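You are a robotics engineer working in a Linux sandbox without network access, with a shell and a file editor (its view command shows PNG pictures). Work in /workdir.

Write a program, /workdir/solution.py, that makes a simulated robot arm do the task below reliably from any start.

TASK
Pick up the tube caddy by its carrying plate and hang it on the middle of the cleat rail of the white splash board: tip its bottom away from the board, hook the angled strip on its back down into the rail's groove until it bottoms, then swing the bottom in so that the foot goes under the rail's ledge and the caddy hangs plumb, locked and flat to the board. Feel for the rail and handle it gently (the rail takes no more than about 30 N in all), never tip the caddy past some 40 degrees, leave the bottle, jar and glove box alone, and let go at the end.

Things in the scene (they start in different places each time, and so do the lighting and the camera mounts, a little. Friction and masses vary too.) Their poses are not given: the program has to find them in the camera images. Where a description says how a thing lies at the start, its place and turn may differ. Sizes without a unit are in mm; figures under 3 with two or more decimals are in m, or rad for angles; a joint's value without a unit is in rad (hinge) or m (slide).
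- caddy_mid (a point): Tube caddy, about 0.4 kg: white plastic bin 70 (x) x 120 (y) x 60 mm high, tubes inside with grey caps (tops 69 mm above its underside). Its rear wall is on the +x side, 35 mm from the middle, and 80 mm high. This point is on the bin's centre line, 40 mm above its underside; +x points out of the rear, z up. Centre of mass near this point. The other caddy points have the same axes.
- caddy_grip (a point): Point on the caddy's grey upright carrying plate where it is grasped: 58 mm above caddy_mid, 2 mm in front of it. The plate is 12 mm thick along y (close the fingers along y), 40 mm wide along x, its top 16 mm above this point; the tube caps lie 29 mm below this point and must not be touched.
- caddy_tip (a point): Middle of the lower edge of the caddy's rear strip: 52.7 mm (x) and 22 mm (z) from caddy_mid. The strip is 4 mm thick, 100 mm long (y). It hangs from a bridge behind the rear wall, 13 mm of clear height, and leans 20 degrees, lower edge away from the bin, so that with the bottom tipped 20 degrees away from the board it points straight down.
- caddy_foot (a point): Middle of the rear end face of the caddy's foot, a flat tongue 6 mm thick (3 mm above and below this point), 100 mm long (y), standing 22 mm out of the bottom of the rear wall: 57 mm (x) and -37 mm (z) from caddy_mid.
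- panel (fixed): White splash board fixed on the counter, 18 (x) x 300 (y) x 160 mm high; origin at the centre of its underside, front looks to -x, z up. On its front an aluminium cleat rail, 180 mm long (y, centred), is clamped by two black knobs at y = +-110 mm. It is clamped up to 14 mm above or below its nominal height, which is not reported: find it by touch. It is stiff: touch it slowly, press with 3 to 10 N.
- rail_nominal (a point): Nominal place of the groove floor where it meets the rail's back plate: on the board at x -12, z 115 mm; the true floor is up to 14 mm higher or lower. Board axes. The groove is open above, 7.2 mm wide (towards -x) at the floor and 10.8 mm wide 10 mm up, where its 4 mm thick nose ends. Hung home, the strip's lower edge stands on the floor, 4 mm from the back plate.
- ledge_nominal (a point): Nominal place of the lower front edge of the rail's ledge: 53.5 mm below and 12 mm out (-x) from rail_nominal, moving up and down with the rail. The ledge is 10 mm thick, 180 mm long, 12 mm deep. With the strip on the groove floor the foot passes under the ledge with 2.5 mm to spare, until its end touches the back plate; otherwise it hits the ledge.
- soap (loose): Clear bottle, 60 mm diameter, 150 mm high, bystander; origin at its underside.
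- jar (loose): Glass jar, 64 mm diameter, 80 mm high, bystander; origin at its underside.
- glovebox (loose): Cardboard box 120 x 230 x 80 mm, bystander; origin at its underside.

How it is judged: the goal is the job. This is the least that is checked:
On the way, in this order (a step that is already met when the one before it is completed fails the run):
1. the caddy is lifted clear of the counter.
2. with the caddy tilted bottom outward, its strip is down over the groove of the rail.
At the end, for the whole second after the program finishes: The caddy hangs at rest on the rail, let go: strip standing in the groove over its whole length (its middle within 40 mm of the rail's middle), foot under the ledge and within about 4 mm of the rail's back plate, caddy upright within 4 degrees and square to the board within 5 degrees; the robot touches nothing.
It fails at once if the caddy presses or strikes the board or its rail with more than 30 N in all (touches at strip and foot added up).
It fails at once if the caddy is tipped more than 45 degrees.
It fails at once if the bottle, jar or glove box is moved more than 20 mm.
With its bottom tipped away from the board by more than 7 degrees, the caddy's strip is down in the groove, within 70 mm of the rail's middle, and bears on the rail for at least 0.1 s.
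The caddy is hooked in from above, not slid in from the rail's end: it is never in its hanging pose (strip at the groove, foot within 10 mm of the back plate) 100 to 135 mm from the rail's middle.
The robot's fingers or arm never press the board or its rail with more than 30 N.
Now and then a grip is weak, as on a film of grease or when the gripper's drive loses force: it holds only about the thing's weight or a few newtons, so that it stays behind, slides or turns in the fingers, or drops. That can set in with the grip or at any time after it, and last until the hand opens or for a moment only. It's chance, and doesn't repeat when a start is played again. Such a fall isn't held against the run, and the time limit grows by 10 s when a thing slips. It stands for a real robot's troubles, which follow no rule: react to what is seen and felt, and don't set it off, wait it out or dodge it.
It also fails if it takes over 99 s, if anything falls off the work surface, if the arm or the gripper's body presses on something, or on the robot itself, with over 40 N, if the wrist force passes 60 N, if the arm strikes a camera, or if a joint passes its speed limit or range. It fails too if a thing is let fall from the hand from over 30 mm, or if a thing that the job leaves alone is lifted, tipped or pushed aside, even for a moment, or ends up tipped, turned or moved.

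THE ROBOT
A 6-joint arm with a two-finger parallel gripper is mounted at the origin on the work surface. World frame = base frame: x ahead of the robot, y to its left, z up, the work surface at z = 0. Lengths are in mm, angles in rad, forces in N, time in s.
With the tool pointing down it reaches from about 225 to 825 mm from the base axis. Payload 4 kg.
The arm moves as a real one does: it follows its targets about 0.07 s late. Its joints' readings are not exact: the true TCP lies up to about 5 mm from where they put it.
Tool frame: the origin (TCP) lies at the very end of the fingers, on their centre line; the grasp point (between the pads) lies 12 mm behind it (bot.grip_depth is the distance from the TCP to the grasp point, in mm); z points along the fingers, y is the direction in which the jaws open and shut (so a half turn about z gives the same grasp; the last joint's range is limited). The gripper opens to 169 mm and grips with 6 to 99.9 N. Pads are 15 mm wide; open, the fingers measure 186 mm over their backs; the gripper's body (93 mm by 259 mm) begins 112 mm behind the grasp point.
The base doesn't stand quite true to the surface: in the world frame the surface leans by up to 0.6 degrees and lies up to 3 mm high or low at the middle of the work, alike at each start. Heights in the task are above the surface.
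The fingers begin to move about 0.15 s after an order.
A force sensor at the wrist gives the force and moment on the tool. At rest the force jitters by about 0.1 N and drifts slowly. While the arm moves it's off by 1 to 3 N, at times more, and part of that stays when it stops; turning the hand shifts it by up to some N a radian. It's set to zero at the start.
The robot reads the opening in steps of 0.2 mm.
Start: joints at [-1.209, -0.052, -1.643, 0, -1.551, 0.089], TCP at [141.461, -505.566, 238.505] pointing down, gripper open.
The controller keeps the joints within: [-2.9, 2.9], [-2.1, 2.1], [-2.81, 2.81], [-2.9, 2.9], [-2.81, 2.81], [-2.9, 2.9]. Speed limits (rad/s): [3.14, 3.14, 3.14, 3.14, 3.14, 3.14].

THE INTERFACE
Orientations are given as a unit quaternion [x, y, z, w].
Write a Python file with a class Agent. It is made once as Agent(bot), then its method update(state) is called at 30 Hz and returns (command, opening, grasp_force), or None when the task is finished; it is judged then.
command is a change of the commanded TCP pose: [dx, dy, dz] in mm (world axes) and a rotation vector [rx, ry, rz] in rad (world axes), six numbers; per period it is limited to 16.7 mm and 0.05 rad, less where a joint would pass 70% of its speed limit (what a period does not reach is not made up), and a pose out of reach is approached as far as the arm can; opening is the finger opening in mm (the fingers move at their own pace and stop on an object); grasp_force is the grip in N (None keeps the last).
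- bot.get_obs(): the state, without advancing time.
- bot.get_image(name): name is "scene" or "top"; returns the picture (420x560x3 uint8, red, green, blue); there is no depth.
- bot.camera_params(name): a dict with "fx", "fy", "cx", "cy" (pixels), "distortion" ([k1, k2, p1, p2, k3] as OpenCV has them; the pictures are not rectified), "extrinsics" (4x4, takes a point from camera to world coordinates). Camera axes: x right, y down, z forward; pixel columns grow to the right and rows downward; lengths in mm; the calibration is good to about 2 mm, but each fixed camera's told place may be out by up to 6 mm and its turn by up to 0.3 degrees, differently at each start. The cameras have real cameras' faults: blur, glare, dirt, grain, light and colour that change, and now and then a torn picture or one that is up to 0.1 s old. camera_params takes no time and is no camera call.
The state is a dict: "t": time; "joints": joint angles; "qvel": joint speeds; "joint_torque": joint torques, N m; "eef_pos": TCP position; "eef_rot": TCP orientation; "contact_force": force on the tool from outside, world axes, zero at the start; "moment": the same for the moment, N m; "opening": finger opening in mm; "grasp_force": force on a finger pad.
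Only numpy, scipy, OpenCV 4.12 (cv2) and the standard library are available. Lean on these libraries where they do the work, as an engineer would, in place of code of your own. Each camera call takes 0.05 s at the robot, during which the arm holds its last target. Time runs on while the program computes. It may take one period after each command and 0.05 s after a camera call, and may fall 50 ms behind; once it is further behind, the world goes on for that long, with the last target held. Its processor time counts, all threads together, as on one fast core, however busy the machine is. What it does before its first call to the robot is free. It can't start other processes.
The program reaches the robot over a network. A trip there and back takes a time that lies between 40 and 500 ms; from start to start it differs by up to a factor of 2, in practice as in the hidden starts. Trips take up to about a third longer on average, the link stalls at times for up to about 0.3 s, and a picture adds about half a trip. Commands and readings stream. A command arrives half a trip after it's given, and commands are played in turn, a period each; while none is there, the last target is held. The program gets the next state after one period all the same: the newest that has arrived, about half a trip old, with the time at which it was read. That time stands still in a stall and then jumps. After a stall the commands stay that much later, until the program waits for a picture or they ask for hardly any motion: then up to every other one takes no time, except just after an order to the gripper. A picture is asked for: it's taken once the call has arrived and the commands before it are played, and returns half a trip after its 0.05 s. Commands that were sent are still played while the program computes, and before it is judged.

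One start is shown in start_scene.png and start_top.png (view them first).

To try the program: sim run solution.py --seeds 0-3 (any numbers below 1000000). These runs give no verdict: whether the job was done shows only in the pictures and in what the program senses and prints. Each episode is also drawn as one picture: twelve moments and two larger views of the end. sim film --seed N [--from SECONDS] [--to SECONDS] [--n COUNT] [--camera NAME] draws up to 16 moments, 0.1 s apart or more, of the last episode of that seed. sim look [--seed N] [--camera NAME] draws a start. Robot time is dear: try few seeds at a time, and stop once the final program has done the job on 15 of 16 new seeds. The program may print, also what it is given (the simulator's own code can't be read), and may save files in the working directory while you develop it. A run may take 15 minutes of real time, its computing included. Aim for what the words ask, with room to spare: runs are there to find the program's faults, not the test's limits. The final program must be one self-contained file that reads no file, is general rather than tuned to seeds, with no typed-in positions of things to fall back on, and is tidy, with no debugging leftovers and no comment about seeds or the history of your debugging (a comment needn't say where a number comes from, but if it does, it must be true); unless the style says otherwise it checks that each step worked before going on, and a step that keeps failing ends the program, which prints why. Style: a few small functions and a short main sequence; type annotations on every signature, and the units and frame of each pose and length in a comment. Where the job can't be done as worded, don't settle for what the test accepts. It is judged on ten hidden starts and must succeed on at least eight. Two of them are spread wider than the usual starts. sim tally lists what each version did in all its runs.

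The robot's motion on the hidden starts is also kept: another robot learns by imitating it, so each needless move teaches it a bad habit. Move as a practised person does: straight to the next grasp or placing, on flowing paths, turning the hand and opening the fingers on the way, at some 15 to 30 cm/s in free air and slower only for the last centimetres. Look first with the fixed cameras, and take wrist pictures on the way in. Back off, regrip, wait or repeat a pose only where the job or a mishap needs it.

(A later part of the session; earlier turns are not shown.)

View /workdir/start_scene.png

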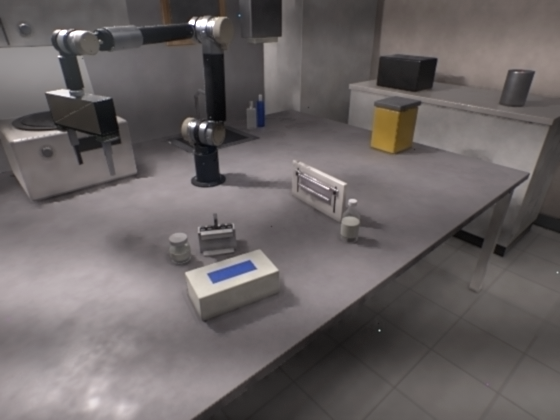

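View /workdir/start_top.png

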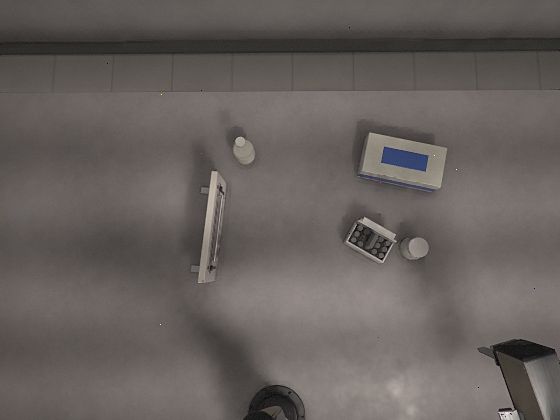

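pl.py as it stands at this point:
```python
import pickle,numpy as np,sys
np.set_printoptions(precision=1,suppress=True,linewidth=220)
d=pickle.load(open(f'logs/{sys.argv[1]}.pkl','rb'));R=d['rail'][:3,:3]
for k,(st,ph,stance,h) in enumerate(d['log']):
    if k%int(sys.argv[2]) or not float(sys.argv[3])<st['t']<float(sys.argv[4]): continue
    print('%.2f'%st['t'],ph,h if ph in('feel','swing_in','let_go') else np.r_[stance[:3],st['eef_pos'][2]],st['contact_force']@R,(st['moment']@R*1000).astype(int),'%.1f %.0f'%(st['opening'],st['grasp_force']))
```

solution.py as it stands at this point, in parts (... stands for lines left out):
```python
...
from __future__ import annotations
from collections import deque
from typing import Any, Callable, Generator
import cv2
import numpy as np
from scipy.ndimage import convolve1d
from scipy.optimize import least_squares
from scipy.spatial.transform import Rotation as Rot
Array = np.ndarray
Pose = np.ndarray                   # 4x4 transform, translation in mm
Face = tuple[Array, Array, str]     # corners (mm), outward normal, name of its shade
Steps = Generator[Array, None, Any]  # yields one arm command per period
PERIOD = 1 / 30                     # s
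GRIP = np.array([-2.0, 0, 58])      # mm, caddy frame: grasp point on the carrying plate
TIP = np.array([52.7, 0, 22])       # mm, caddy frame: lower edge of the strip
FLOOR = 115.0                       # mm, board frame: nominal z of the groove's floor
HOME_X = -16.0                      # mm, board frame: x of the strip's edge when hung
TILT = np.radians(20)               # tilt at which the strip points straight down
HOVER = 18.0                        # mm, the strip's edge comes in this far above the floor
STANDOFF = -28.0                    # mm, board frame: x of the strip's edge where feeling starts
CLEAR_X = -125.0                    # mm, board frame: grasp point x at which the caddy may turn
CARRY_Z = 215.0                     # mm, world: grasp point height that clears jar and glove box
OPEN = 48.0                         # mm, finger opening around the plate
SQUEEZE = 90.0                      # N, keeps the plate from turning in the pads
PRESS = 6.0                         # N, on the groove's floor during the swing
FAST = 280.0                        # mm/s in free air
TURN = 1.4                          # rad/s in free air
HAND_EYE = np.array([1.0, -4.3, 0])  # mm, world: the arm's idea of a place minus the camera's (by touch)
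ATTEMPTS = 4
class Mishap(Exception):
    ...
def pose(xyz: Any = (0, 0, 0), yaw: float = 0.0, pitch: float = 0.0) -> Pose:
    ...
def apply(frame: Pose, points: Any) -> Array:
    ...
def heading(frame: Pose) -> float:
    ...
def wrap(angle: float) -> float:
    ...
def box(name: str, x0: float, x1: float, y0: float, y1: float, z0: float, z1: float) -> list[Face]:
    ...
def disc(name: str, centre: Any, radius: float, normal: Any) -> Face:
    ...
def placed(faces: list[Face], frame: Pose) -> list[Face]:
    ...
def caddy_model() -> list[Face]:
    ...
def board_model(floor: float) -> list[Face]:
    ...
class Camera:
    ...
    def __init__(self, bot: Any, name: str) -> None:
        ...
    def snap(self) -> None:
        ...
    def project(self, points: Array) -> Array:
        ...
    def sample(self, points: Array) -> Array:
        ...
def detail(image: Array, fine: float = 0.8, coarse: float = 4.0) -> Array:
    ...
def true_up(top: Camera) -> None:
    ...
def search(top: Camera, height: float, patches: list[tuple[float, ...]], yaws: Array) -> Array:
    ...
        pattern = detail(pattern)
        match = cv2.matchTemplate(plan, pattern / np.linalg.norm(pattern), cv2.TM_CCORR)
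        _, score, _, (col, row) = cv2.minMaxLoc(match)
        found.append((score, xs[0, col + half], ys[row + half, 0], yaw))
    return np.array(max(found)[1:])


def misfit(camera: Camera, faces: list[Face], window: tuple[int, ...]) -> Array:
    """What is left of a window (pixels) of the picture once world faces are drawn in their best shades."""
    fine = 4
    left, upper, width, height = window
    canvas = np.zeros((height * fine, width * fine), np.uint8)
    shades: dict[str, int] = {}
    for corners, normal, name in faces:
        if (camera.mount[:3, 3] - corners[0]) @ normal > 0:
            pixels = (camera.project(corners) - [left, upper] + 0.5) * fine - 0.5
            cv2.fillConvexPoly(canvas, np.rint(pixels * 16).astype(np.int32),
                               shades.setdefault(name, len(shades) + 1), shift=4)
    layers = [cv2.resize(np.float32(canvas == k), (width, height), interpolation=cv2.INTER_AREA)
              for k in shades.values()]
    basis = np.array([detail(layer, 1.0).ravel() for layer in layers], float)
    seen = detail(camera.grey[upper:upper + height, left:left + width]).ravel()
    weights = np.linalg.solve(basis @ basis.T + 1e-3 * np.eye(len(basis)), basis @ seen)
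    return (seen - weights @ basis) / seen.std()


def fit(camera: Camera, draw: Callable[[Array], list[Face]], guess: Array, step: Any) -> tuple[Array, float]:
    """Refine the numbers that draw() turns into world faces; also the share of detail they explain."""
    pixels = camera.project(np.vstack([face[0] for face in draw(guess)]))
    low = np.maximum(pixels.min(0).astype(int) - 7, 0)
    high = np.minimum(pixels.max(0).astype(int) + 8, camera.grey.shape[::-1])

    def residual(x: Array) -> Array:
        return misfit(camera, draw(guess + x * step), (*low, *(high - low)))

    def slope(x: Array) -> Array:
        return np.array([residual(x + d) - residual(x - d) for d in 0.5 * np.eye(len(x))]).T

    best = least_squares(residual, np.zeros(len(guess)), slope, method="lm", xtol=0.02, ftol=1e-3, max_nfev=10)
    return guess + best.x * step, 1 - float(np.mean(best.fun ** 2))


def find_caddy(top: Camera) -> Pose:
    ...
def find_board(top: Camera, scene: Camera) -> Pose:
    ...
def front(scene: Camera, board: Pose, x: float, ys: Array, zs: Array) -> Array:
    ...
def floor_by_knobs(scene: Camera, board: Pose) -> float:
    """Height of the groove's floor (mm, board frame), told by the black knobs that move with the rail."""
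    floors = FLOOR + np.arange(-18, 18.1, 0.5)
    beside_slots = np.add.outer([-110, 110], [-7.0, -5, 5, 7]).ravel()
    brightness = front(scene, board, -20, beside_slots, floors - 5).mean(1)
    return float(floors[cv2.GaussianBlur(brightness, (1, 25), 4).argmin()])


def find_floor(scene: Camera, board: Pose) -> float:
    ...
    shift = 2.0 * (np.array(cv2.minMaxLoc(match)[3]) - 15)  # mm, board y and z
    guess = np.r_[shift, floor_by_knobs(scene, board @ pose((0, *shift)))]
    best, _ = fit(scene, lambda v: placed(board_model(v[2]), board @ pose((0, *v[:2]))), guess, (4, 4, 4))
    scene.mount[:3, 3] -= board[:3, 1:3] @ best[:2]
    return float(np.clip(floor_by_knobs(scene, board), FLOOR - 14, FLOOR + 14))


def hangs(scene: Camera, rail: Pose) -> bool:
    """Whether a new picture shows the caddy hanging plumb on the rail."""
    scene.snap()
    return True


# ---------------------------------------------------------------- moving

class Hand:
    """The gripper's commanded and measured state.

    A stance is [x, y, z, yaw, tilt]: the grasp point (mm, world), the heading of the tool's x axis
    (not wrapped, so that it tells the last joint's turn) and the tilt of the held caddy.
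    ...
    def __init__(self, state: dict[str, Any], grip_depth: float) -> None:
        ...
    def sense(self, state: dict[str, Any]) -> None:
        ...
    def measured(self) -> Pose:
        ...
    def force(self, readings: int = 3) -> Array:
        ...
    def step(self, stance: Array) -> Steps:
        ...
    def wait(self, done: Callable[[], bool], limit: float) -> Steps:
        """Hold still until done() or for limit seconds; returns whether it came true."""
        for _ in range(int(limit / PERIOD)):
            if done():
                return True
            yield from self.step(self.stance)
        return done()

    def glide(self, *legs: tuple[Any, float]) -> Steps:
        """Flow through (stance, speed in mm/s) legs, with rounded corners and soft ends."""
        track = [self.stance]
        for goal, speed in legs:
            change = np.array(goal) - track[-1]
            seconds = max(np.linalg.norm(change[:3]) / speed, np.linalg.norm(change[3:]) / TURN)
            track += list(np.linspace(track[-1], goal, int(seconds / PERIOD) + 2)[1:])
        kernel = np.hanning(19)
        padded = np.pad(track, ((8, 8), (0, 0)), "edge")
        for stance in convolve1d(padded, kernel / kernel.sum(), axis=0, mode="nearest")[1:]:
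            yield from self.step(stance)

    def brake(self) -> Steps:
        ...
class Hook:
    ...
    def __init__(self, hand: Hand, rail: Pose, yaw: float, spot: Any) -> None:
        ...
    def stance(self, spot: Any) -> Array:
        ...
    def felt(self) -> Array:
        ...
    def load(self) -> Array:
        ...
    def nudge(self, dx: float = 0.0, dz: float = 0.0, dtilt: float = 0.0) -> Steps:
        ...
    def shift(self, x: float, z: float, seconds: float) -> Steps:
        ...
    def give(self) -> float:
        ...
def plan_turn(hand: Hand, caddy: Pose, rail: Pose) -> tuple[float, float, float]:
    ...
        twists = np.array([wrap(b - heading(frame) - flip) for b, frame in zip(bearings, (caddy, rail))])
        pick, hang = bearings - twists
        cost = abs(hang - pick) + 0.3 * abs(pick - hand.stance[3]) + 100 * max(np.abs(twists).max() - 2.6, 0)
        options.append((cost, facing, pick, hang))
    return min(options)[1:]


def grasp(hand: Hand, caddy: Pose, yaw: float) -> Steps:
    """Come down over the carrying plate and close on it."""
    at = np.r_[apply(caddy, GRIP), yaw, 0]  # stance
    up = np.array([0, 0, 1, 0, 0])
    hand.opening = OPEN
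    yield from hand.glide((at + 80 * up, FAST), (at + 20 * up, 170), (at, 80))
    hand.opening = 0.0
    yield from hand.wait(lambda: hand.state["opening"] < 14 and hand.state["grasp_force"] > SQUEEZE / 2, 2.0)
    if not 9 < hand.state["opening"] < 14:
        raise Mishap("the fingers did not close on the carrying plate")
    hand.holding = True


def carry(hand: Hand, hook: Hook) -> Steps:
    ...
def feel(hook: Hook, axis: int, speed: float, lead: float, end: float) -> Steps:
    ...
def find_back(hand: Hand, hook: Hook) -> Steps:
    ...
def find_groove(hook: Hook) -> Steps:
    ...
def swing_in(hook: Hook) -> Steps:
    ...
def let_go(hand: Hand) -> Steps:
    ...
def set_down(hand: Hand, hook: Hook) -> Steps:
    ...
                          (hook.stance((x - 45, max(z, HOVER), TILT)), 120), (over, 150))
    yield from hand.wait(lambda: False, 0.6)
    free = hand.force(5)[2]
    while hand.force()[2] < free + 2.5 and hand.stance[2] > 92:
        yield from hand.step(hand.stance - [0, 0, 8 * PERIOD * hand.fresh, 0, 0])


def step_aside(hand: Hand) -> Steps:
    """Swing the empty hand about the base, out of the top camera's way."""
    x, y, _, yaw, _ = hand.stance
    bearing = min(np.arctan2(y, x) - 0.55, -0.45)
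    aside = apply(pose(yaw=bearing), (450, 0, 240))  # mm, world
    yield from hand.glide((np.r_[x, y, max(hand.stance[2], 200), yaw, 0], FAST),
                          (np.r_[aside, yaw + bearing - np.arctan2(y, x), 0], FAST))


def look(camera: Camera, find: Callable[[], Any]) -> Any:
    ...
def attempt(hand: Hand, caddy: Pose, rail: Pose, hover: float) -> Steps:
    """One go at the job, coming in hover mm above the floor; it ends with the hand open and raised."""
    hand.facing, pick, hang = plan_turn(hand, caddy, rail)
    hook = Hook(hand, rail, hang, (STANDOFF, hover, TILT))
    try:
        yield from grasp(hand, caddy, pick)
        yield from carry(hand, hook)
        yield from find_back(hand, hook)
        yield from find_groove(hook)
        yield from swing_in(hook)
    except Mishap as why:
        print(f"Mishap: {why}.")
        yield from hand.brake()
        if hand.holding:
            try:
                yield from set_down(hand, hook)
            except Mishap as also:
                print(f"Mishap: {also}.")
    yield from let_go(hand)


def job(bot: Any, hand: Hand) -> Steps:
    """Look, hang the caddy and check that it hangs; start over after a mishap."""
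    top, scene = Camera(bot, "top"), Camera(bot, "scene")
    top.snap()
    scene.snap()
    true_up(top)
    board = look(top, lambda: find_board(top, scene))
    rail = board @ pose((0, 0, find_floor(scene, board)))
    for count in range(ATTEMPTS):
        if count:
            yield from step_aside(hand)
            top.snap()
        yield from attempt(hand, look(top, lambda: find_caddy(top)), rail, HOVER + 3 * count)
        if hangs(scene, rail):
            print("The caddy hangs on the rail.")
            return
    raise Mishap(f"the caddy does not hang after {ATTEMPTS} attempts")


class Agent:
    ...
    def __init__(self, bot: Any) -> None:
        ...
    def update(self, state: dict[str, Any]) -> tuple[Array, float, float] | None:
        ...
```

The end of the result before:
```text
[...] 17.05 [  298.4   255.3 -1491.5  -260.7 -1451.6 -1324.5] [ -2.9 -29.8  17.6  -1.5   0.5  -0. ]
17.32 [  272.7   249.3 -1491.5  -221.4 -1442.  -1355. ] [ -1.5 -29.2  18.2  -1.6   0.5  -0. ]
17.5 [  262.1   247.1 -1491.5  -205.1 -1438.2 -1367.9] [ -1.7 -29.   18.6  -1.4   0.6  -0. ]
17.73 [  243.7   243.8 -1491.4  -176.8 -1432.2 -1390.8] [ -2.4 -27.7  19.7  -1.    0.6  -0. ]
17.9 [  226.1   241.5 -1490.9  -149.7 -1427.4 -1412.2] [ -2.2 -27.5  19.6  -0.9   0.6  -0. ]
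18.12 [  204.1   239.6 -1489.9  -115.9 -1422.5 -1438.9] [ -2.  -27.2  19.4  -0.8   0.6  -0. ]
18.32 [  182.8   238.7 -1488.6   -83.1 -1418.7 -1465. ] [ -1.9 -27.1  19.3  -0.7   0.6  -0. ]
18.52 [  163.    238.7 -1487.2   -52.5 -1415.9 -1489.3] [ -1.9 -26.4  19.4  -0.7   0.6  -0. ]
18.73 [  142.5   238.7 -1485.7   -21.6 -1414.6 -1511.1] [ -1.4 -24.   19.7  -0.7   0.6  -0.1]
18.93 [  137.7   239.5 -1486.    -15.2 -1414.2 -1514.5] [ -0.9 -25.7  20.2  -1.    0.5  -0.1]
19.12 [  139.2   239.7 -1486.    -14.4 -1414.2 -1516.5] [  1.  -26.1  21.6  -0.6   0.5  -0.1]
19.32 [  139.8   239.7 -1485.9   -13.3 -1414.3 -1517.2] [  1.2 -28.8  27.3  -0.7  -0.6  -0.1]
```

```bash
cd /workdir; python3 - <<'E'
s=open('solution.py').read()
def rep(a,b):
    global s
    assert s.count(a)==1,a
    s=s.replace(a,b)
def between(a,b,new):
    global s
    i=s.index(a);j=s.index(b);s=s[:i]+new+s[j:]
rep("floors - 5)","floors - 7.5)")
between("def hangs(","# ---------------------------------------------------------------- moving",'''def find_on_rail(scene: Camera, rail: Pose) -> Array | None:
    """Spot (see Hook) at which the picture shows the caddy on the rail, or None if it is not there."""
    board = placed(board_model(rail[2, 3]), rail @ pose((0, 0, -rail[2, 3])))
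    model = caddy_model()

    def caddy(v: Array) -> list[Face]:
        return placed(model, rail @ pose((HOME_X, v[0], v[1]), 0, v[2]) @ pose(-TIP))

    best, _ = fit(scene, lambda v: board + caddy(v), np.zeros(3), (4, 4, 0.06))
    window = bounds(scene, caddy(best))
    left_with, left_without = (np.mean(misfit(scene, faces, window) ** 2) for faces in (board + caddy(best), board))
    if left_with > 0.8 * left_without or abs(best[0]) > 18 or abs(best[1]) > 15:
        return None
    return np.array([HOME_X, best[1], best[2]])


''')
rep('''def misfit(''','''def bounds(camera: Camera, faces: list[Face]) -> tuple[int, ...]:
    """Left, upper edge, width and height (pixels) of a window around world faces."""
    pixels = camera.project(np.vstack([face[0] for face in faces]))
    low = np.maximum(pixels.min(0).astype(int) - 6, 0)
    high = np.minimum(pixels.max(0).astype(int) + 7, camera.grey.shape[::-1])
    return (*low, *(high - low))


def misfit(''')
rep('''    pixels = camera.project(np.vstack([face[0] for face in draw(guess)]))
    low = np.maximum(pixels.min(0).astype(int) - 7, 0)
    high = np.minimum(pixels.max(0).astype(int) + 8, camera.grey.shape[::-1])
''','''    window = bounds(camera, draw(guess))
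''')
rep("draw(guess + x * step), (*low, *(high - low)))","draw(guess + x * step), window)")
rep('''    def glide(self, *legs: tuple[Any, float]) -> Steps:
        """Flow through (stance, speed in mm/s) legs, with rounded corners and soft ends."""''','''    def firm(self) -> bool:
        """Whether the fingers squeeze about as hard as ordered."""
        return bool(self.state["grasp_force"] > SQUEEZE / 2)

    def glide(self, *legs: tuple[Any, float]) -> Steps:
        """Flow through (stance, speed in mm/s) legs, with rounded corners and soft ends."""''')
between("def grasp(","def step_aside",'''def grasp(hand: Hand, at: Array) -> Steps:
    """Come down over the carrying plate to a stance and close on it; close anew if the grip is weak."""
    up = np.array([0, 0, 1, 0, 0])
    yield from hand.glide((at + 80 * up, FAST), (at + 20 * up, 170), (at, 80))
    for _ in range(3):
        hand.opening = 0.0
        yield from hand.wait(lambda: hand.state["opening"] < 14 and hand.firm(), 1.8)
        if not 9 < hand.state["opening"] < 14:
            raise Mishap("the fingers did not close on the carrying plate")
        if hand.firm():
            hand.holding = True
            return
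        yield from release(hand)
    raise Mishap("the gripper does not squeeze")


def release(hand: Hand) -> Steps:
    """Open the fingers and wait until they are off the plate."""
    hand.holding, hand.opening = False, OPEN
    yield from hand.wait(lambda: hand.state["opening"] > 18, 1.5)


def carry(hand: Hand, hook: Hook) -> Steps:
    """Lift the caddy, turn it to the board, and tilt it on the way to the hook's spot."""
    too_near = max(apply(np.linalg.inv(hook.rail), hand.stance[:3])[0] - CLEAR_X, 0)  # mm
    lifted = np.r_[hand.stance[:2] - too_near * hook.rail[:2, 0], CARRY_Z, hand.stance[3:]]
    before = np.r_[apply(hook.rail, (CLEAR_X, 0, 0))[:2], CARRY_Z, hook.yaw, 0.6 * TILT]
    firm = True
    for command in hand.glide((lifted, 220), (before, FAST), (hook.stance(hook.spot - [14, 0, 0]), 170),
                              (hook.stance(hook.spot), 60)):
        yield command
        firm &= hand.firm()
    if not firm:
        raise Mishap("the grip weakened on the way")


def feel(hook: Hook, axis: int, speed: float, expected: float, end: float) -> Steps:
    """Creep along x (axis 0) or z (axis 1) until touched; returns where (mm, rail frame), or None at end.

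    The speed (mm/s) halves towards the expected place. The command never runs more than half a
    second's travel ahead of the measured arm, which caps the force whatever the link's delay.
    """
    start = hook.spot[axis]
    way = np.sign(end - start)
    for _ in range(int((3 * abs(end - start) / speed + 2) / PERIOD)):
        here, load = hook.felt()[axis], -way * hook.load()[axis]
        under_way = way * (here - start) > 1.0  # before that, readings still tell of the last move
        if load > (2.5 if under_way else 5.0):
            return here
        if way * (here - end) > 0:
            return None
        pace = speed * np.interp(way * (expected - hook.spot[axis]), [2, 8], [0.5, 1])
        change = np.zeros(2)
        change[axis] = way * pace * PERIOD * (way * (hook.spot[axis] - here) < 0.5 * pace + 0.3)
        change[0] += hook.give() * (axis == 1 and under_way)
        yield from hook.nudge(*change)
    raise Mishap("the caddy is stuck")


def find_back(hand: Hand, hook: Hook) -> Steps:
    """Touch the back of the rail with the strip, and stand off over the middle of the groove."""
    yield from hand.wait(lambda: hook.felt()[0] > hook.spot[0] - 1.0, 1.0)
    yield from hand.wait(lambda: False, 0.15)
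    hook.zero = hand.force(5)
    back = yield from feel(hook, 0, 13.0, BACK_X, BACK_X + 14)
    if back is None or back < STANDOFF + 2.5:
        raise Mishap("the strip did not meet the back of the rail where it should")
    hook.sag[1] = hook.felt()[1] - hook.spot[1]
    yield from hook.shift(back - 3.5, hook.spot[1], 0.3)


def find_groove(hook: Hook) -> Steps:
    """Lower the strip until it bottoms; at an unexpected place, make sure that the nose holds it."""
    floor = yield from feel(hook, 1, 6.0, 0.0, -14.0)
    if floor is None:
        raise Mishap("the groove's floor was not found")
    x = hook.spot[0]
    if abs(floor) > 6.5 or x < HOME_X - 9:
        yield from hook.shift(x, floor + 2.5, 0.3)
        nose = yield from feel(hook, 0, 10.0, x - 3, x - 7)
        yield from hook.shift(x, floor + 2.5, 0.4)
        if nose is None:
            raise Mishap("the caddy bears on the rail but its strip is not in the groove")
    yield from hook.shift(x, floor - 0.5, 0.15)


def swing_in(hook: Hook) -> Steps:
    """Turn the caddy about the strip's edge, kept on the floor, until it is plumb or the foot touches."""
    lowest = hook.spot[1] - 7  # mm, rail frame
    for _ in range(int(7 / PERIOD)):
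        (side, down), (_, z, tilt), here = hook.load(), hook.spot, hook.felt()[1]
        if tilt < np.radians(1.0) or side < -6:
            return
        # The target stays close to the measured height, or joint friction would wind it up.
        wanted = max(np.clip(z + 0.3 * (down - PRESS) * PERIOD, here - 1.3, here + 1.0), lowest)
        would_hit_ledge = down < 1.5 and tilt > np.radians(9) and z > lowest + 0.1
        turn = 0.0 if would_hit_ledge or down > 18 else -np.radians(9) * PERIOD
        yield from hook.nudge(*hook.hand.fresh * np.array([hook.give(), np.clip(wanted - z, -0.1, 0.1), turn]))


def set_down(hand: Hand, hook: Hook) -> Steps:
    """Take a caddy that sits wrongly in the fingers off the rail and stand it in front of the board."""
    x, z = hook.spot[0] - 1, max(hook.spot[1], HOVER)
    standing = 40 + TIP[2] - hook.rail[2, 3]  # mm, rail frame: z of the strip's edge on the counter
    hook.spot = np.array([CLEAR_X + 45, standing + 25, 0])
    yield from hand.glide((hook.stance((x, z, TILT)), 30), (hook.stance((x - 45, z, TILT)), 120),
                          (hook.stance(hook.spot), 120))
    yield from hand.wait(lambda: False, 0.6)
    hook.zero = hand.force(5)
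    yield from feel(hook, 1, 8.0, standing, standing - 7)


''')
rep('''    yield from hand.glide((np.r_[x, y, max(hand.stance[2], 200), yaw, 0], FAST),
                          (np.r_[aside, yaw + bearing - np.arctan2(y, x), 0], FAST))''','''    yield from hand.glide((np.r_[aside, yaw + bearing - np.arctan2(y, x), 0], FAST))''')
rep("yield from grasp(hand, caddy, pick)","yield from grasp(hand, np.r_[apply(caddy, GRIP), pick, 0])")
rep('''    yield from let_go(hand)
''','''    yield from release(hand)
    yield from hand.glide((np.r_[hand.stance[:2], CARRY_Z, hand.stance[3:]], 200))
''')
rep('''        if hangs(scene, rail):
            print("The caddy hangs on the rail.")
            return
''','''        scene.snap()
        spot = find_on_rail(scene, rail)
        if spot is not None:
            if abs(spot[2]) > np.radians(6):
                raise Mishap("the caddy is on the rail but does not hang plumb")
            print("The caddy hangs on the rail.")
            return
''')
rep('''TILT = ''','''BACK_X = -14.0                      # mm, board frame: x of the strip's edge against the rail's back
TILT = ''')
open('solution.py','w').write(s)
w=open('wrap.txt').read()
w=w.replace("swing_in let_go set_down","swing_in release set_down")
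w=w.replace("class Agent(_A):","""_f=find_on_rail
def find_on_rail(*a):
    r=_f(*a);LOG['ev'].append('SEEN %s'%(None if r is None else r*[1,1,57.3]));return r
def fault(s,st,r): return r
class Agent(_A):""").replace("        return r\nE","").rstrip()
w=w[:-len("return r")]+"return r if r is None else fault(s,st,r)\n"
open('wrap.txt','w').write(w)
E
sed -i "s/'let_go'/'release'/" pl.py
mk(){ cat solution.py wrap.txt > $1; cat >> $1 <<E
def fault(s,st,r):
    h=LOG['hook'];ph=LOG['ph'];F=LOG.setdefault('F',{})
    if 't' not in F and ($2): F['t']=st['t'];print('inject',st['t'])
    if 't' in F and r[1]>20: F['over']=1
    return (r[0],r[1],6.) if 't' in F and 'over' not in F and st['t']<F['t']+$3 else r
E
echo "Hand.firm=lambda s: s.state['grasp_force']>3" >> $1; }
mk f1.py "ph=='carry' and s.hand.stance[4]>.3" 1.2
mk f2.py "ph=='carry' and s.hand.stance[4]>.1" 99
mk f3.py "ph=='feel' and h.spot[1]<12" 99
mk f4.py "ph=='swing_in'" 99
for k in 1 2 3 4; do sim run f$k.py --seeds $((11+k))-$((11+k)); done
```

```text
seed 12: ran (20.38 s, 0.48 s of it while the program computed)
  peaks (forces smoothed over 0.04 s; joint_speed as a share of its limit): {'wrist_N': 8.03, 'joint_speed': 0.2}
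  printed:
    inject 7.025
    The caddy hangs on the rail.
    grasp@5.0 carry@7.7 feel0@10.6=-10.7 feel1@14.8=1.1 swing@17.0 felt[-15.    0.5] tilt0.8 load[-0.8  7.8] release@17.6 SEEN [-16.    5.2  -2.8]
    peak side -6.5 0.3 down 11.4 rail [590.5 276.5 111.5] facing 1.0 q6 1.12
    log 10
seed 12 drawn, picture: /workdir/pics/film_29_12.png
1 run
seed 13: ran (20.35 s, 0.38 s of it while the program computed)
  peaks (forces smoothed over 0.04 s; joint_speed as a share of its limit): {'wrist_N': 10.58, 'joint_speed': 0.4}
  printed:
    inject 6.475
    The caddy hangs on the rail.
    grasp@4.8 carry@8.4 feel0@10.8=-13.3 feel1@14.8=1.1 swing@17.1 felt[-21.    0.8] tilt0.8 load[-2.8  5.7] release@17.5 SEEN [-16.   -0.6  -0.1]
    peak side -5.6 0.2 down 8.2 rail [456.9 260.3 105. ] facing 1.0 q6 1.10
    log 11
seed 13 drawn, picture: /workdir/pics/film_30_13.png
1 run
seed 14: ran (22.2 s, 0.45 s of it while the program computed)
  peaks (forces smoothed over 0.04 s; joint_speed as a share of its limit): {'wrist_N': 9.04, 'joint_speed': 0.4}
  printed:
    inject 13.05
    The caddy hangs on the rail.
    grasp@5.1 carry@9.2 feel0@11.8=-12.1 feel1@16.1=0.5 swing@18.5 felt[-18.   -0.2] tilt0.8 load[-0.5  1.8] release@19.1 SEEN [-16.    5.2  -1.1]
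    peak side -8.3 0.2 down 8.2 rail [484.  284.7 117.5] facing 1.0 q6 1.43
    log 12
seed 14 drawn, picture: /workdir/pics/film_31_14.png
1 run
seed 15: ran (31.37 s, 0.52 s of it while the program computed)
  peaks (forces smoothed over 0.04 s; joint_speed as a share of its limit): {'wrist_N': 11.61, 'joint_speed': 0.62}
  printed:
    Mishap: the caddy slipped out of the fingers.
    inject 24.1417
    The caddy hangs on the rail.
    grasp@5.2 release@7.8 SEEN None step_aside@10.5 grasp@14.1 carry@16.2 feel0@18.9=-12.8 feel1@24.0=-0.3 swing@28.0 felt[-19.9  -4.1] tilt0.8 load[-2.7  8.9] release@28.5 SEEN [-16.    0.3  -0.9]
    peak side -6.7 0.2 down 8.4 rail [524.4 251.4 118. ] facing -1.0 q6 2.32
    log 13
seed 15 drawn, picture: /workdir/pics/film_32_15.png
1 run
```

```bash
cd /workdir; python3 pl.py 13 4 4.6 8.5; echo; python3 pl.py 13 8 23.5 29
```

View /workdir/pics/film_32_15.png

```text
4.71 grasp [593.2 -43.5  98.   89.2] [-0.   0.4 -0.3] [ -8 -20   6] 48.0 0
4.83 grasp [593.2 -43.5  98.   88.3] [-0.   0.5 -0.1] [ -9 -17  13] 48.0 0
4.97 grasp [593.2 -43.5  98.   88.2] [-0.1  0.5  0.2] [ -9 -22   6] 45.1 0
5.05 grasp [593.2 -43.5  98.   88.2] [-0.4  0.4  0.2] [-11 -28   1] 30.5 0
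5.24 carry [593.2 -43.5  98.5  88.1] [-0.3  0.2  0.8] [  3 -81   3] 11.5 90
5.35 carry [593.2 -43.5 104.5  88.1] [-0.3  0.2  0.9] [  7 -88   2] 11.5 90
5.52 carry [593.2 -43.5 122.2  88.1] [-0.4  0.4  0.9] [  0 -80  11] 11.5 90
5.62 carry [593.2 -43.5 149.2  88.1] [-0.4  0.3  0.8] [  2 -72   9] 11.5 90
5.75 carry [593.1 -43.2 178.   89.2] [-0.6  1.3 -7.9] [-20 -45  17] 11.5 90
5.91 carry [591.6 -40.1 201.2 111. ] [-0.8  1.2 -6.4] [-47 -64  14] 11.5 90
6.03 carry [587.3 -30.9 212.7 138.1] [ 0.7  0.8 -4.6] [-71  -7  21] 11.5 90
6.16 carry [580.6 -16.9 215.  165.4] [-0.6  0.3 -3.7] [-93 -61  12] 11.5 90
6.31 carry [573.5  -1.8 215.  191.3] [-4.8 -0.5 -2.3] [-192  557   13] 11.5 90
6.44 carry [566.3  13.3 215.  203.6] [-1.6 -1.8 -2.9] [-436   84   19] 11.5 90
6.57 carry [559.1  28.5 215.  205.8] [ 0.8  1.4 -4.6] [-30 -72   2] 11.5 90
6.57 carry [551.9  43.6 215.  205.8] [ 0.8  1.4 -4.6] [-30 -72   2] 11.5 90
6.84 carry [545.3  57.6 215.  207.1] [7.7 2.7 0.2] [ 288 -756   44] 2.7 0
6.97 carry [543.   62.3 215.  207.1] [0.8 0.1 0.9] [ 63 -97  12] 0.4 0
7.12 release [ -28.    18.    20.  -207.    59.2    0.2    1.1] [ 0.5  0.1 -0.2] [126 -76   8] 0.4 0
7.22 release [ -28.    18.    20.  -188.9   58.6   -0.4   -0.6] [-0.4 -0.1 -0.7] [150 -91 -13] 0.4 0
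7.34 release [ -28.    18.    20.  -167.4   57.8    0.6    0.6] [0.6 0.1 0.6] [ 158 -149   -1] 0.4 0
7.47 release [ -28.    18.    20.  -153.6   57.2    1.5    0.3] [1.2 0.6 0.4] [ 175 -258  -12] 0.4 0
7.61 release [ -28.    18.    20.  -150.5   57.1    0.3    0.2] [0.2 0.3 0.4] [ 143 -187    2] 0.4 0
7.78 release [ -28.    18.    20.  -150.6   56.4   -0.1    0.1] [-0.1  0.2  0.1] [ 135 -169   -4] 6.0 0
7.90 release [ -28.    18.    20.  -150.6   56.1   -0.1    0.2] [-0.1  0.2  0.2] [ 141 -165    4] 34.0 0
8.04 release [ -28.    18.    20.  -150.6   55.9    0.1    0.1] [0.1 0.2 0.2] [ 135 -166   -2] 47.2 0
8.16 release [ -28.    18.    20.  -150.5   55.8    0.1    0.2] [-0.   0.3  0.4] [ 131 -168    4] 48.0 0
8.29 release [ -28.    18.    20.  -150.4   55.8    0.     0.3] [0.  0.2 0.3] [ 140 -162    3] 48.0 0

23.76 feel [-16.6  -1.1  20.  -17.1  -0.   -0.2   0.1] [-0.2  0.  -4.5] [  -15 -1077    -2] 11.5 90
24.00 feel [-16.6  -1.5  20.  -17.1  -0.3  -0.3   2.6] [-0.2  0.5 -2.1] [  19 -871  -35] 11.5 90
24.29 swing_in [-16.6  -0.8  18.5 -17.3  -0.5  -0.8   6.9] [-0.9  1.6  3.1] [ 230 -458  -95] 11.5 90
24.56 swing_in [-16.7  -1.   16.7 -17.6  -2.9  -0.5   2. ] [-0.4 -0.3 -2.9] [-104 -732  -12] 12.1 6
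24.82 swing_in [-16.7  -1.7  16.4 -18.4  -2.   -0.5  -0.3] [-1.  -0.3 -5.4] [ -49 -786   10] 11.9 6
25.09 swing_in [-16.8  -2.2  16.4 -17.8  -1.9  -0.6  -0.5] [-0.6 -0.1 -5.5] [ -23 -681  -11] 11.9 6
25.32 swing_in [-16.9  -2.7  16.4 -17.8  -2.   -1.    0.1] [-0.9 -0.1 -4.9] [  25 -572  -37] 11.9 6
25.62 swing_in [-17.   -3.2  16.4 -17.8  -2.4  -1.4   0.4] [-1.3 -0.2 -4.6] [ -14 -490  -39] 11.9 6
25.87 swing_in [-17.2  -3.6  16.4 -17.8  -2.9  -1.4   0.3] [-1.1 -0.1 -4.8] [ -34 -494  -56] 11.9 6
26.16 swing_in [-17.3  -4.   16.1 -17.8  -3.2  -1.7   1.6] [-1.6  0.1 -3.3] [  -5 -336  -66] 11.9 6
26.43 swing_in [-17.5  -4.3  13.7 -17.9  -3.5  -2.2   3.4] [-2.2  0.9 -0.6] [175 -36 -98] 11.9 6
26.67 swing_in [-17.8  -4.4  11.3 -17.9  -3.8  -3.2   4.6] [-3.   0.6 -0.4] [ 47 185 -69] 11.9 6
26.92 swing_in [-18.1  -4.5   8.9 -17.9  -4.2  -2.3   4.6] [-2.2  0.8 -0.6] [ 86  85 -63] 11.9 6
27.22 swing_in [-18.3  -4.6   6.8 -18.   -4.6  -1.2   4. ] [-0.9  0.6 -1. ] [  65 -230  -32] 11.9 6
27.49 swing_in [-18.3  -4.9   4.4 -18.1  -4.6  -0.    3. ] [-0.2  0.1 -2. ] [ -92 -220  -33] 11.9 6
27.69 swing_in [-18.4  -5.    2.6 -19.3  -4.6  -1.2   4.2] [-1.1  0.3 -0.8] [-19 144 -59] 11.9 6
28.00 release [-18.5  -5.    0.8 -19.9  -4.1  -2.7   8.9] [-2.5  0.9  5.3] [152 753 -78] 12.1 6
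28.28 release [-18.5  -5.    0.8 -18.2  -2.4  -1.1  15.3] [-1.1  2.6 10.7] [609 309 -78] 12.1 6
28.57 release [-18.5  -5.    0.8 -16.6  -3.3  -0.1   5.1] [0.1 0.  0.1] [  3 -13  -2] 34.9 0
28.81 release [-18.5  -5.    0.8 -17.1  -4.4  -0.3   5.5] [-0.1  0.   0.3] [ -8 -26   1] 48.0 0
```

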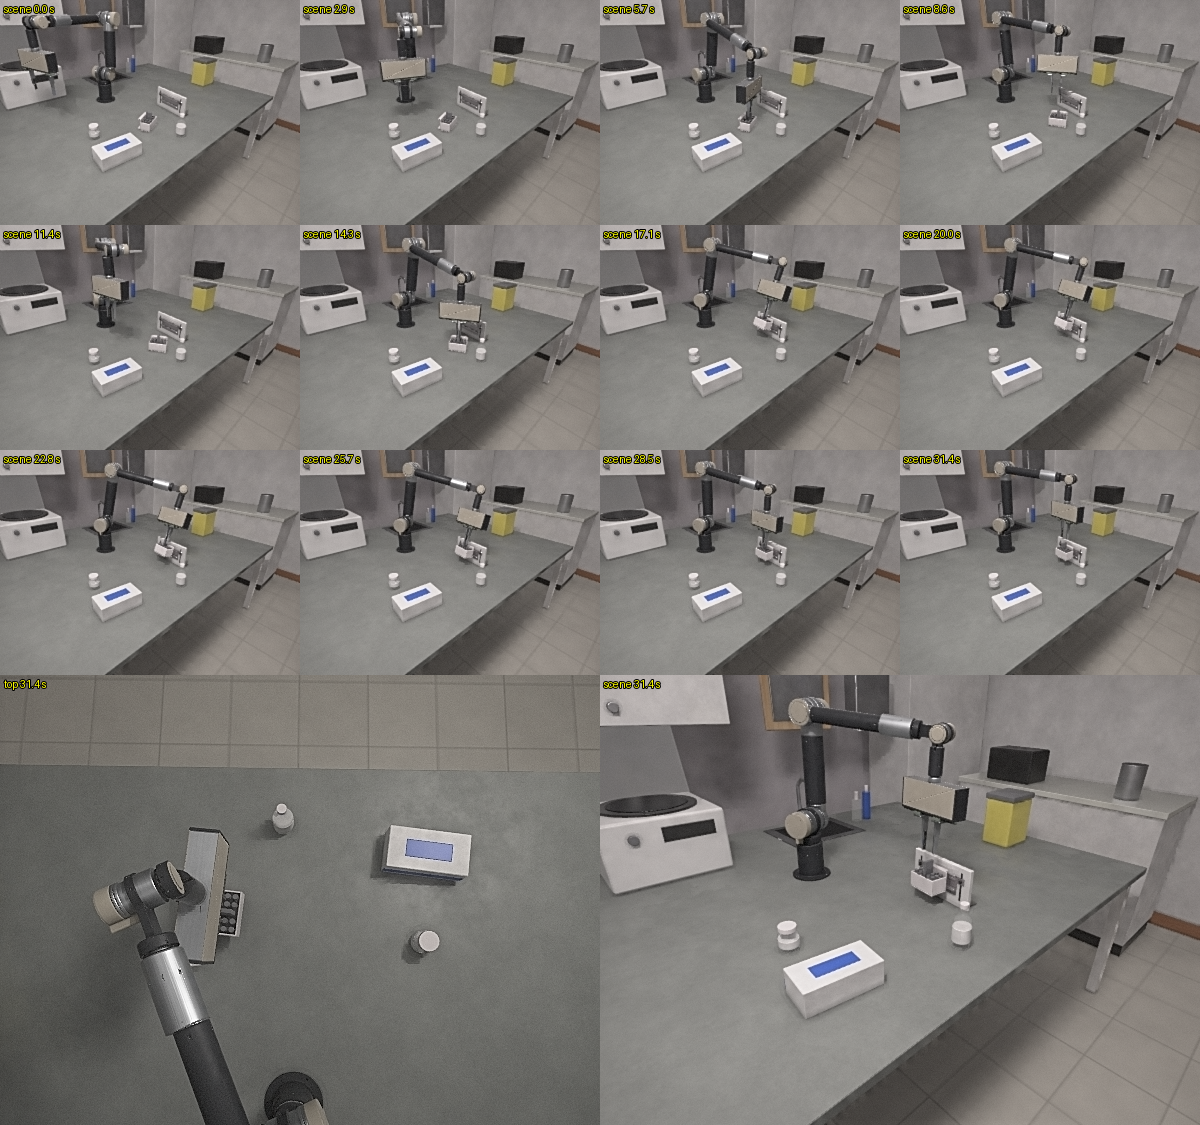

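```bash
cd /workdir; cat > mt.py <<'E'
import pickle,numpy as np,os,sys
from scipy.spatial.transform import Rotation as Rot
np.set_printoptions(precision=1,suppress=True,linewidth=250)
for i in range(int(sys.argv[1]),len(os.listdir('logs'))):
    d=pickle.load(open(f'logs/{i}.pkl','rb'));R=d['rail'][:3,:3];o=[];L=d['log']
    ks=[k for k,l in enumerate(L) if l[1]=='swing_in']
    if not ks: continue
    for k in range(ks[0]-25,ks[-1]+16):
        st=L[k][0];z=Rot.from_quat(st['eef_rot']).as_matrix()[:,2]@R;th=np.arctan2(-z[0],-z[2])
        r=Rot.from_euler('y',th).apply([54.7,0,-36-251]);F=st['contact_force']@R;M=st['moment']@R*1000
        o.append((M-np.cross(r,F))[1]+1460*np.sin(th))
    o=np.array(o);o=(o-np.median(o[:8]))/56
    print(i,np.array([np.median(o[k:k+3]) for k in range(25,len(o)-2,5)][-22:]))
E
python3 mt.py 0
```

```text
0 [-0.4 -0.3  1.2  1.3 -1.3 -0.   1.6  2.9  1.5  0.4 -0.3  0.8  2.5 -0.2  3.6  1.4  2.5]
1 [-0.6  0.2  0.3 -1.3 -0.9 -0.7 -1.1 -0.8 -1.2 -0.9  0.9  3.2  1.7 -0.6  1.6  0.2  0.9 -1.2]
2 [-0.2  0.8  1.2 -0.6 -0.  -0.   1.3  1.   1.4  1.   0.3  0.9  0.6  0.   1.4  1.5  1.3  0.6  0.8  1.   1.8 -0.7]
3 [-0.4  0.8 -0.1 -2.3 -0.4 -0.8 -0.3 -0.8 -0.7 -1.2 -1.9 -1.  -1.4 -0.6 -1.6 -0.9 -0.3  1.7 -0.3 -1.8  2.4 -1.1]
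4 [ 0.3  0.2  4.5 -0.8  2.2  0.  -0.3  0.9  0.7  3.2  2.5  2.8  1.   2.4  4.4  7.3  0.5]
5 [1.1 0.9 1.4 1.9 1.2 0.  1.4 1.2 0.2 2.2 1.6 1.6 3.4 0.7 2.4 4. ]
6 [ 0.2 -0.1 -0.1  0.6 -0.1  0.1  0.8  0.5  2.5  0.8  0.1 -0.1 -0.6  4.1  2.5 15. ]
7 [ 0.6  0.1  0.5  1.1  4.4  1.2  1.7  2.   4.1  4.2  3.6  3.6  1.5  4.3  3.3  3.   5.9  5.4 11.1]
8 [ 0.3 -0.3  1.7 -0.9  0.1 -0.4 -0.1  1.   1.7  1.7  1.3  2.5  2.7  1.7  3.2  0.9]
9 [ 0.1  0.8  0.3  1.2 -1.5  0.5  1.2 -0.4  1.6  0.1 -0.1  0.5  1.3  0.4  2.5  3.2]
10 [-0.4 -0.6  0.4  2.5  1.8  1.4  1.3  0.8  1.4  1.8  3.6  1.4  1.8  1.7  3.4 -0.4]
11 [ 0.2  0.7 -0.1  1.6 -0.9  0.8  2.  -0.9  1.5  2.4  1.9  4.   4.1  5.  17.6  4.1]
12 [ 2.2  1.4  1.2  2.8 -1.2  2.2  2.1  3.5  1.2  4.1  3.7  1.2  2.5  3.2  4.7  8.3 17.8]
13 [ 1.2  0.9  1.3  1.   0.6  0.4  0.6  1.2  0.9  0.5  0.7 -0.1  1.   1.6  1.5  1.8  4.9  5.4  5.7 11.8 15.  20.4]
```

```bash
cd /workdir; cat > mt2.py <<'E'
import pickle,numpy as np,os,sys
from scipy.spatial.transform import Rotation as Rot
np.set_printoptions(precision=1,suppress=True,linewidth=250)
for i in sys.argv[1:]:
    d=pickle.load(open(f'logs/{i}.pkl','rb'));R=d['rail'][:3,:3];o=[];L=d['log']
    ks=[k for k,l in enumerate(L) if l[1]=='swing_in'];print(i)
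    for k in [*range(ks[0]-25,ks[0]-17),*range(ks[-1]-2,ks[-1]+22,1)]:
        st=L[k][0];z=Rot.from_quat(st['eef_rot']).as_matrix()[:,2]@R;th=np.arctan2(-z[0],-z[2])
        r=Rot.from_euler('y',th).apply([54.7,0,-36-251]);F=st['contact_force']@R;M=st['moment']@R*1000
        o.append([st['t'],np.degrees(th),((M-np.cross(r,F))[1]+1460*np.sin(th))/56,*L[k][3][5:],st['opening']])
    o=np.array(o);o[:,2]-=np.median(o[:8,2]);print(o[8:].T)
E
python3 mt2.py 4 6 7 10 11 12
```

```text
4
[[18.4 18.4 18.4 18.5 18.5 18.5 18.6 18.6 18.6 18.6 18.7 18.7 18.8 18.8 18.8 18.9 18.9 18.9 19.  19.  19.  19.1 19.1 19.1]
 [ 4.5  4.2  3.8  3.5  3.2  3.   2.7  2.4  2.2  1.9  1.5  1.2  1.   0.9  0.8  0.9  0.9  0.9  0.9  0.9  0.9  0.8  0.8  0.8]
 [ 2.   1.9  4.6  3.   4.4  6.4  3.3  5.8  7.3  6.5  8.   8.4  2.7  0.5 -0.   4.   4.8  6.8  6.8  6.5  7.1  7.8  6.9  5.9]
 [-0.  -0.2 -0.2  0.2  0.2  0.2 -0.1  0.2  0.2  0.2 -0.1 -0.1  0.3  1.   1.1  1.1 -0.3 -0.3 -0.1 -0.1 -0.1 -0.  -0.  -0. ]
 [16.2 16.1 16.2 16.1 16.2 16.2 16.2 16.2 16.5 16.5 16.3 16.1 15.1 12.8 11.7 11.6  6.9  4.3  3.8  4.1  4.   4.   4.   4. ]
 [11.5 11.5 11.5 11.5 11.5 11.5 11.5 11.5 11.5 11.5 11.5 11.5 11.5 11.5 11.5 12.3 18.4 25.2 32.8 40.1 44.2 46.1 47.  47.6]]
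6
[[17.1 17.2 17.2 17.2 17.2 17.3 17.3 17.4 17.4 17.4 17.5 17.5 17.5 17.6 17.6 17.6 17.6 17.7 17.7 17.8 17.8 17.9 17.9 17.9]
 [ 5.9  5.1  5.   4.8  4.5  4.2  3.7  3.4  3.   2.8  2.5  2.2  1.9  1.7  1.6  1.5  1.3  1.2  1.2  1.1  1.   1.   1.   1. ]
 [-0.6  1.9  2.7  4.1  6.5  3.5  2.6  4.5  1.9  2.5  8.1  9.9 12.5 15.  18.2 20.  21.  21.7 22.7  3.1  4.2  5.   5.3  5. ]
 [-0.7 -0.7 -0.2 -0.1  0.   0.  -0.8 -0.8 -0.8 -0.7 -0.6  0.3  1.   0.3 -0.1 -0.4 -0.4  1.   1.   0.6  0.2 -0.3 -0.1 -0.2]
 [12.  12.  12.2 12.3 12.9 12.9 12.7 12.7 12.7 12.8 12.9 15.2 15.5 15.5 15.7 16.6 17.  17.3 17.3 16.8  4.2  4.2  4.3  4.5]
 [11.5 11.5 11.5 11.5 11.5 11.5 11.5 11.5 11.5 11.5 11.5 11.5 11.5 11.5 11.5 11.5 11.5 11.5 11.5 15.6 21.7 29.  36.9 42.4]]
7
[[20.8 20.8 20.9 20.9 20.9 21.  21.  21.1 21.1 21.1 21.2 21.2 21.2 21.2 21.3 21.3 21.3 21.4 21.4 21.5 21.5 21.5 21.6 21.6]
 [ 3.7  3.5  3.5  3.5  3.4  3.1  2.8  2.5  2.2  2.1  2.   2.   1.9  1.7  1.4  1.2  1.   0.9  0.8  0.7  0.6  0.6  0.6  0.6]
 [-0.6  1.6  3.1  5.9  6.2  3.3  4.9  8.1  3.7  5.4  6.5  7.   9.6 11.3 10.3 11.1  7.3  9.6 10.2  2.7  2.8  5.   4.5  9.7]
 [-3.3 -3.4 -3.4 -3.3 -3.3 -3.3 -3.4 -3.4 -2.8 -2.7 -2.7 -2.7 -2.6 -2.6 -2.6 -2.7 -2.8 -2.8 -2.8 -2.8 -0.4 -0.4 -0.4 -0.4]
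 [14.6 14.6 14.9 15.  15.  14.8 14.8 14.8 14.8 15.2 15.2 15.3 15.4 16.  16.  16.  15.6 15.4 15.4 15.4  2.9  2.9  3.9  5.2]
 [11.3 11.3 11.3 11.3 11.3 11.3 11.3 11.3 11.3 11.3 11.3 11.3 11.3 11.3 11.3 11.3 11.3 11.3 11.3 14.2 18.4 25.2 32.8 41.5]]
10
[[16.9 17.  17.  17.  17.1 17.1 17.1 17.2 17.2 17.2 17.3 17.3 17.4 17.4 17.4 17.4 17.5 17.5 17.6 17.6 17.6 17.6 17.7 17.7]
 [ 5.1  4.7  4.4  4.   3.9  3.6  3.2  2.6  2.4  2.2  1.9  1.5  1.2  0.9  0.8  0.7  0.7  0.7  0.7  0.7  0.7  0.7  0.7  0.7]
 [ 1.8  1.7  1.1 -0.5 -0.6  2.1  1.7  2.5  3.   4.7  0.9  3.4  4.   2.5 -1.7 -0.4  1.   6.1  5.   4.8  4.6  4.7  4.3  3.9]
 [-0.4 -0.6 -0.7 -0.8 -0.8 -0.8 -0.2 -0.2  0.   0.2  0.2  0.3  0.4  0.4  0.5  1.1  0.5  0.3  0.3 -0.  -0.1 -0.1 -0.1 -0.1]
 [ 8.9  8.5  8.5  7.8  7.6  7.6  6.8  6.5  6.   5.7  5.6  5.1  4.8  4.6  4.2  3.9  4.   3.8  3.8  3.7  3.7  3.7  3.6  3.7]
 [11.5 11.5 11.5 11.5 11.5 11.5 11.5 11.5 11.5 11.5 11.5 11.5 11.5 11.5 11.5 11.5 11.5 14.2 20.  27.1 34.9 40.1 42.4 45.3]]
11
[[17.  17.  17.1 17.1 17.1 17.1 17.2 17.2 17.3 17.3 17.3 17.4 17.4 17.4 17.5 17.5 17.5 17.6 17.6 17.6 17.6 17.6 17.6 17.7]
 [ 4.2  3.9  3.6  3.6  3.4  3.1  2.4  2.2  1.7  1.4  1.1  0.9  0.7  0.7  0.7  0.6  0.4  0.4  0.4  0.4  0.4  0.4  0.4  0.4]
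 [ 4.1  6.1  6.3  6.3  4.9  5.   8.5  6.5 13.5 13.4 18.  17.6 20.3 20.7 21.3  4.1  2.9  3.9  3.5  2.7  3.7  3.7  3.7  2.8]
 [-2.4 -2.5 -2.5 -2.8 -2.8 -3.4 -3.7 -3.9 -3.9 -3.2 -2.8 -2.1 -1.9 -1.7 -1.7 -1.7 -0.4 -0.4 -0.4 -0.5 -0.5 -0.5 -0.5 -0.5]
 [ 4.2  4.5  4.8  5.7  5.7  6.3  7.2  9.   9.9 12.6 13.2 14.1 14.1 14.1 14.1 14.1  4.4  4.1  4.1  4.1  4.1  4.2  4.2  4.2]
 [12.1 12.1 12.1 12.1 12.1 12.1 12.1 12.1 12.1 12.1 11.5 11.5 11.5 11.5 11.5 14.2 20.  27.1 34.9 41.5 44.2 44.2 44.2 47.2]]
12
[[18.4 18.4 18.5 18.5 18.6 18.6 18.6 18.7 18.7 18.7 18.8 18.8 18.8 18.9 18.9 18.9 18.9 19.  19.  19.1 19.1 19.1 19.2 19.2]
 [ 5.1  4.8  4.4  4.1  3.7  3.4  3.1  2.7  2.5  2.3  2.1  1.9  1.7  1.5  1.2  0.9  0.8  0.7  0.7  0.7  0.7  0.6  0.6  0.6]
 [ 4.1  3.3  3.9  4.9  4.7  2.9  5.4  2.7  8.3 10.9  7.6 11.4 13.4 14.3 17.8 19.8 22.1 22.2 22.2  4.5  5.3  7.1  5.5  5.2]
 [-0.3 -0.5 -0.5 -0.5 -0.3 -0.3 -0.8 -1.  -0.7 -0.7  0.   0.  -0.6 -0.6 -0.4  0.2  1.4  1.4  0.5 -0.3 -0.4 -0.2 -0.2 -0.3]
 [ 1.4  1.6  1.6  1.8  1.6  1.9  2.1  2.7  3.1  5.5  6.7  7.2  7.4  8.7 10.3 12.1 12.7 12.7 12.  11.7  4.4  4.1  4.1  4.1]
 [12.1 12.1 12.1 12.1 12.1 12.1 12.1 12.1 12.1 12.1 12.1 12.1 12.1 12.1 11.5 11.5 11.5 11.5 11.5 14.2 20.  27.1 36.9 42.4]]
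```

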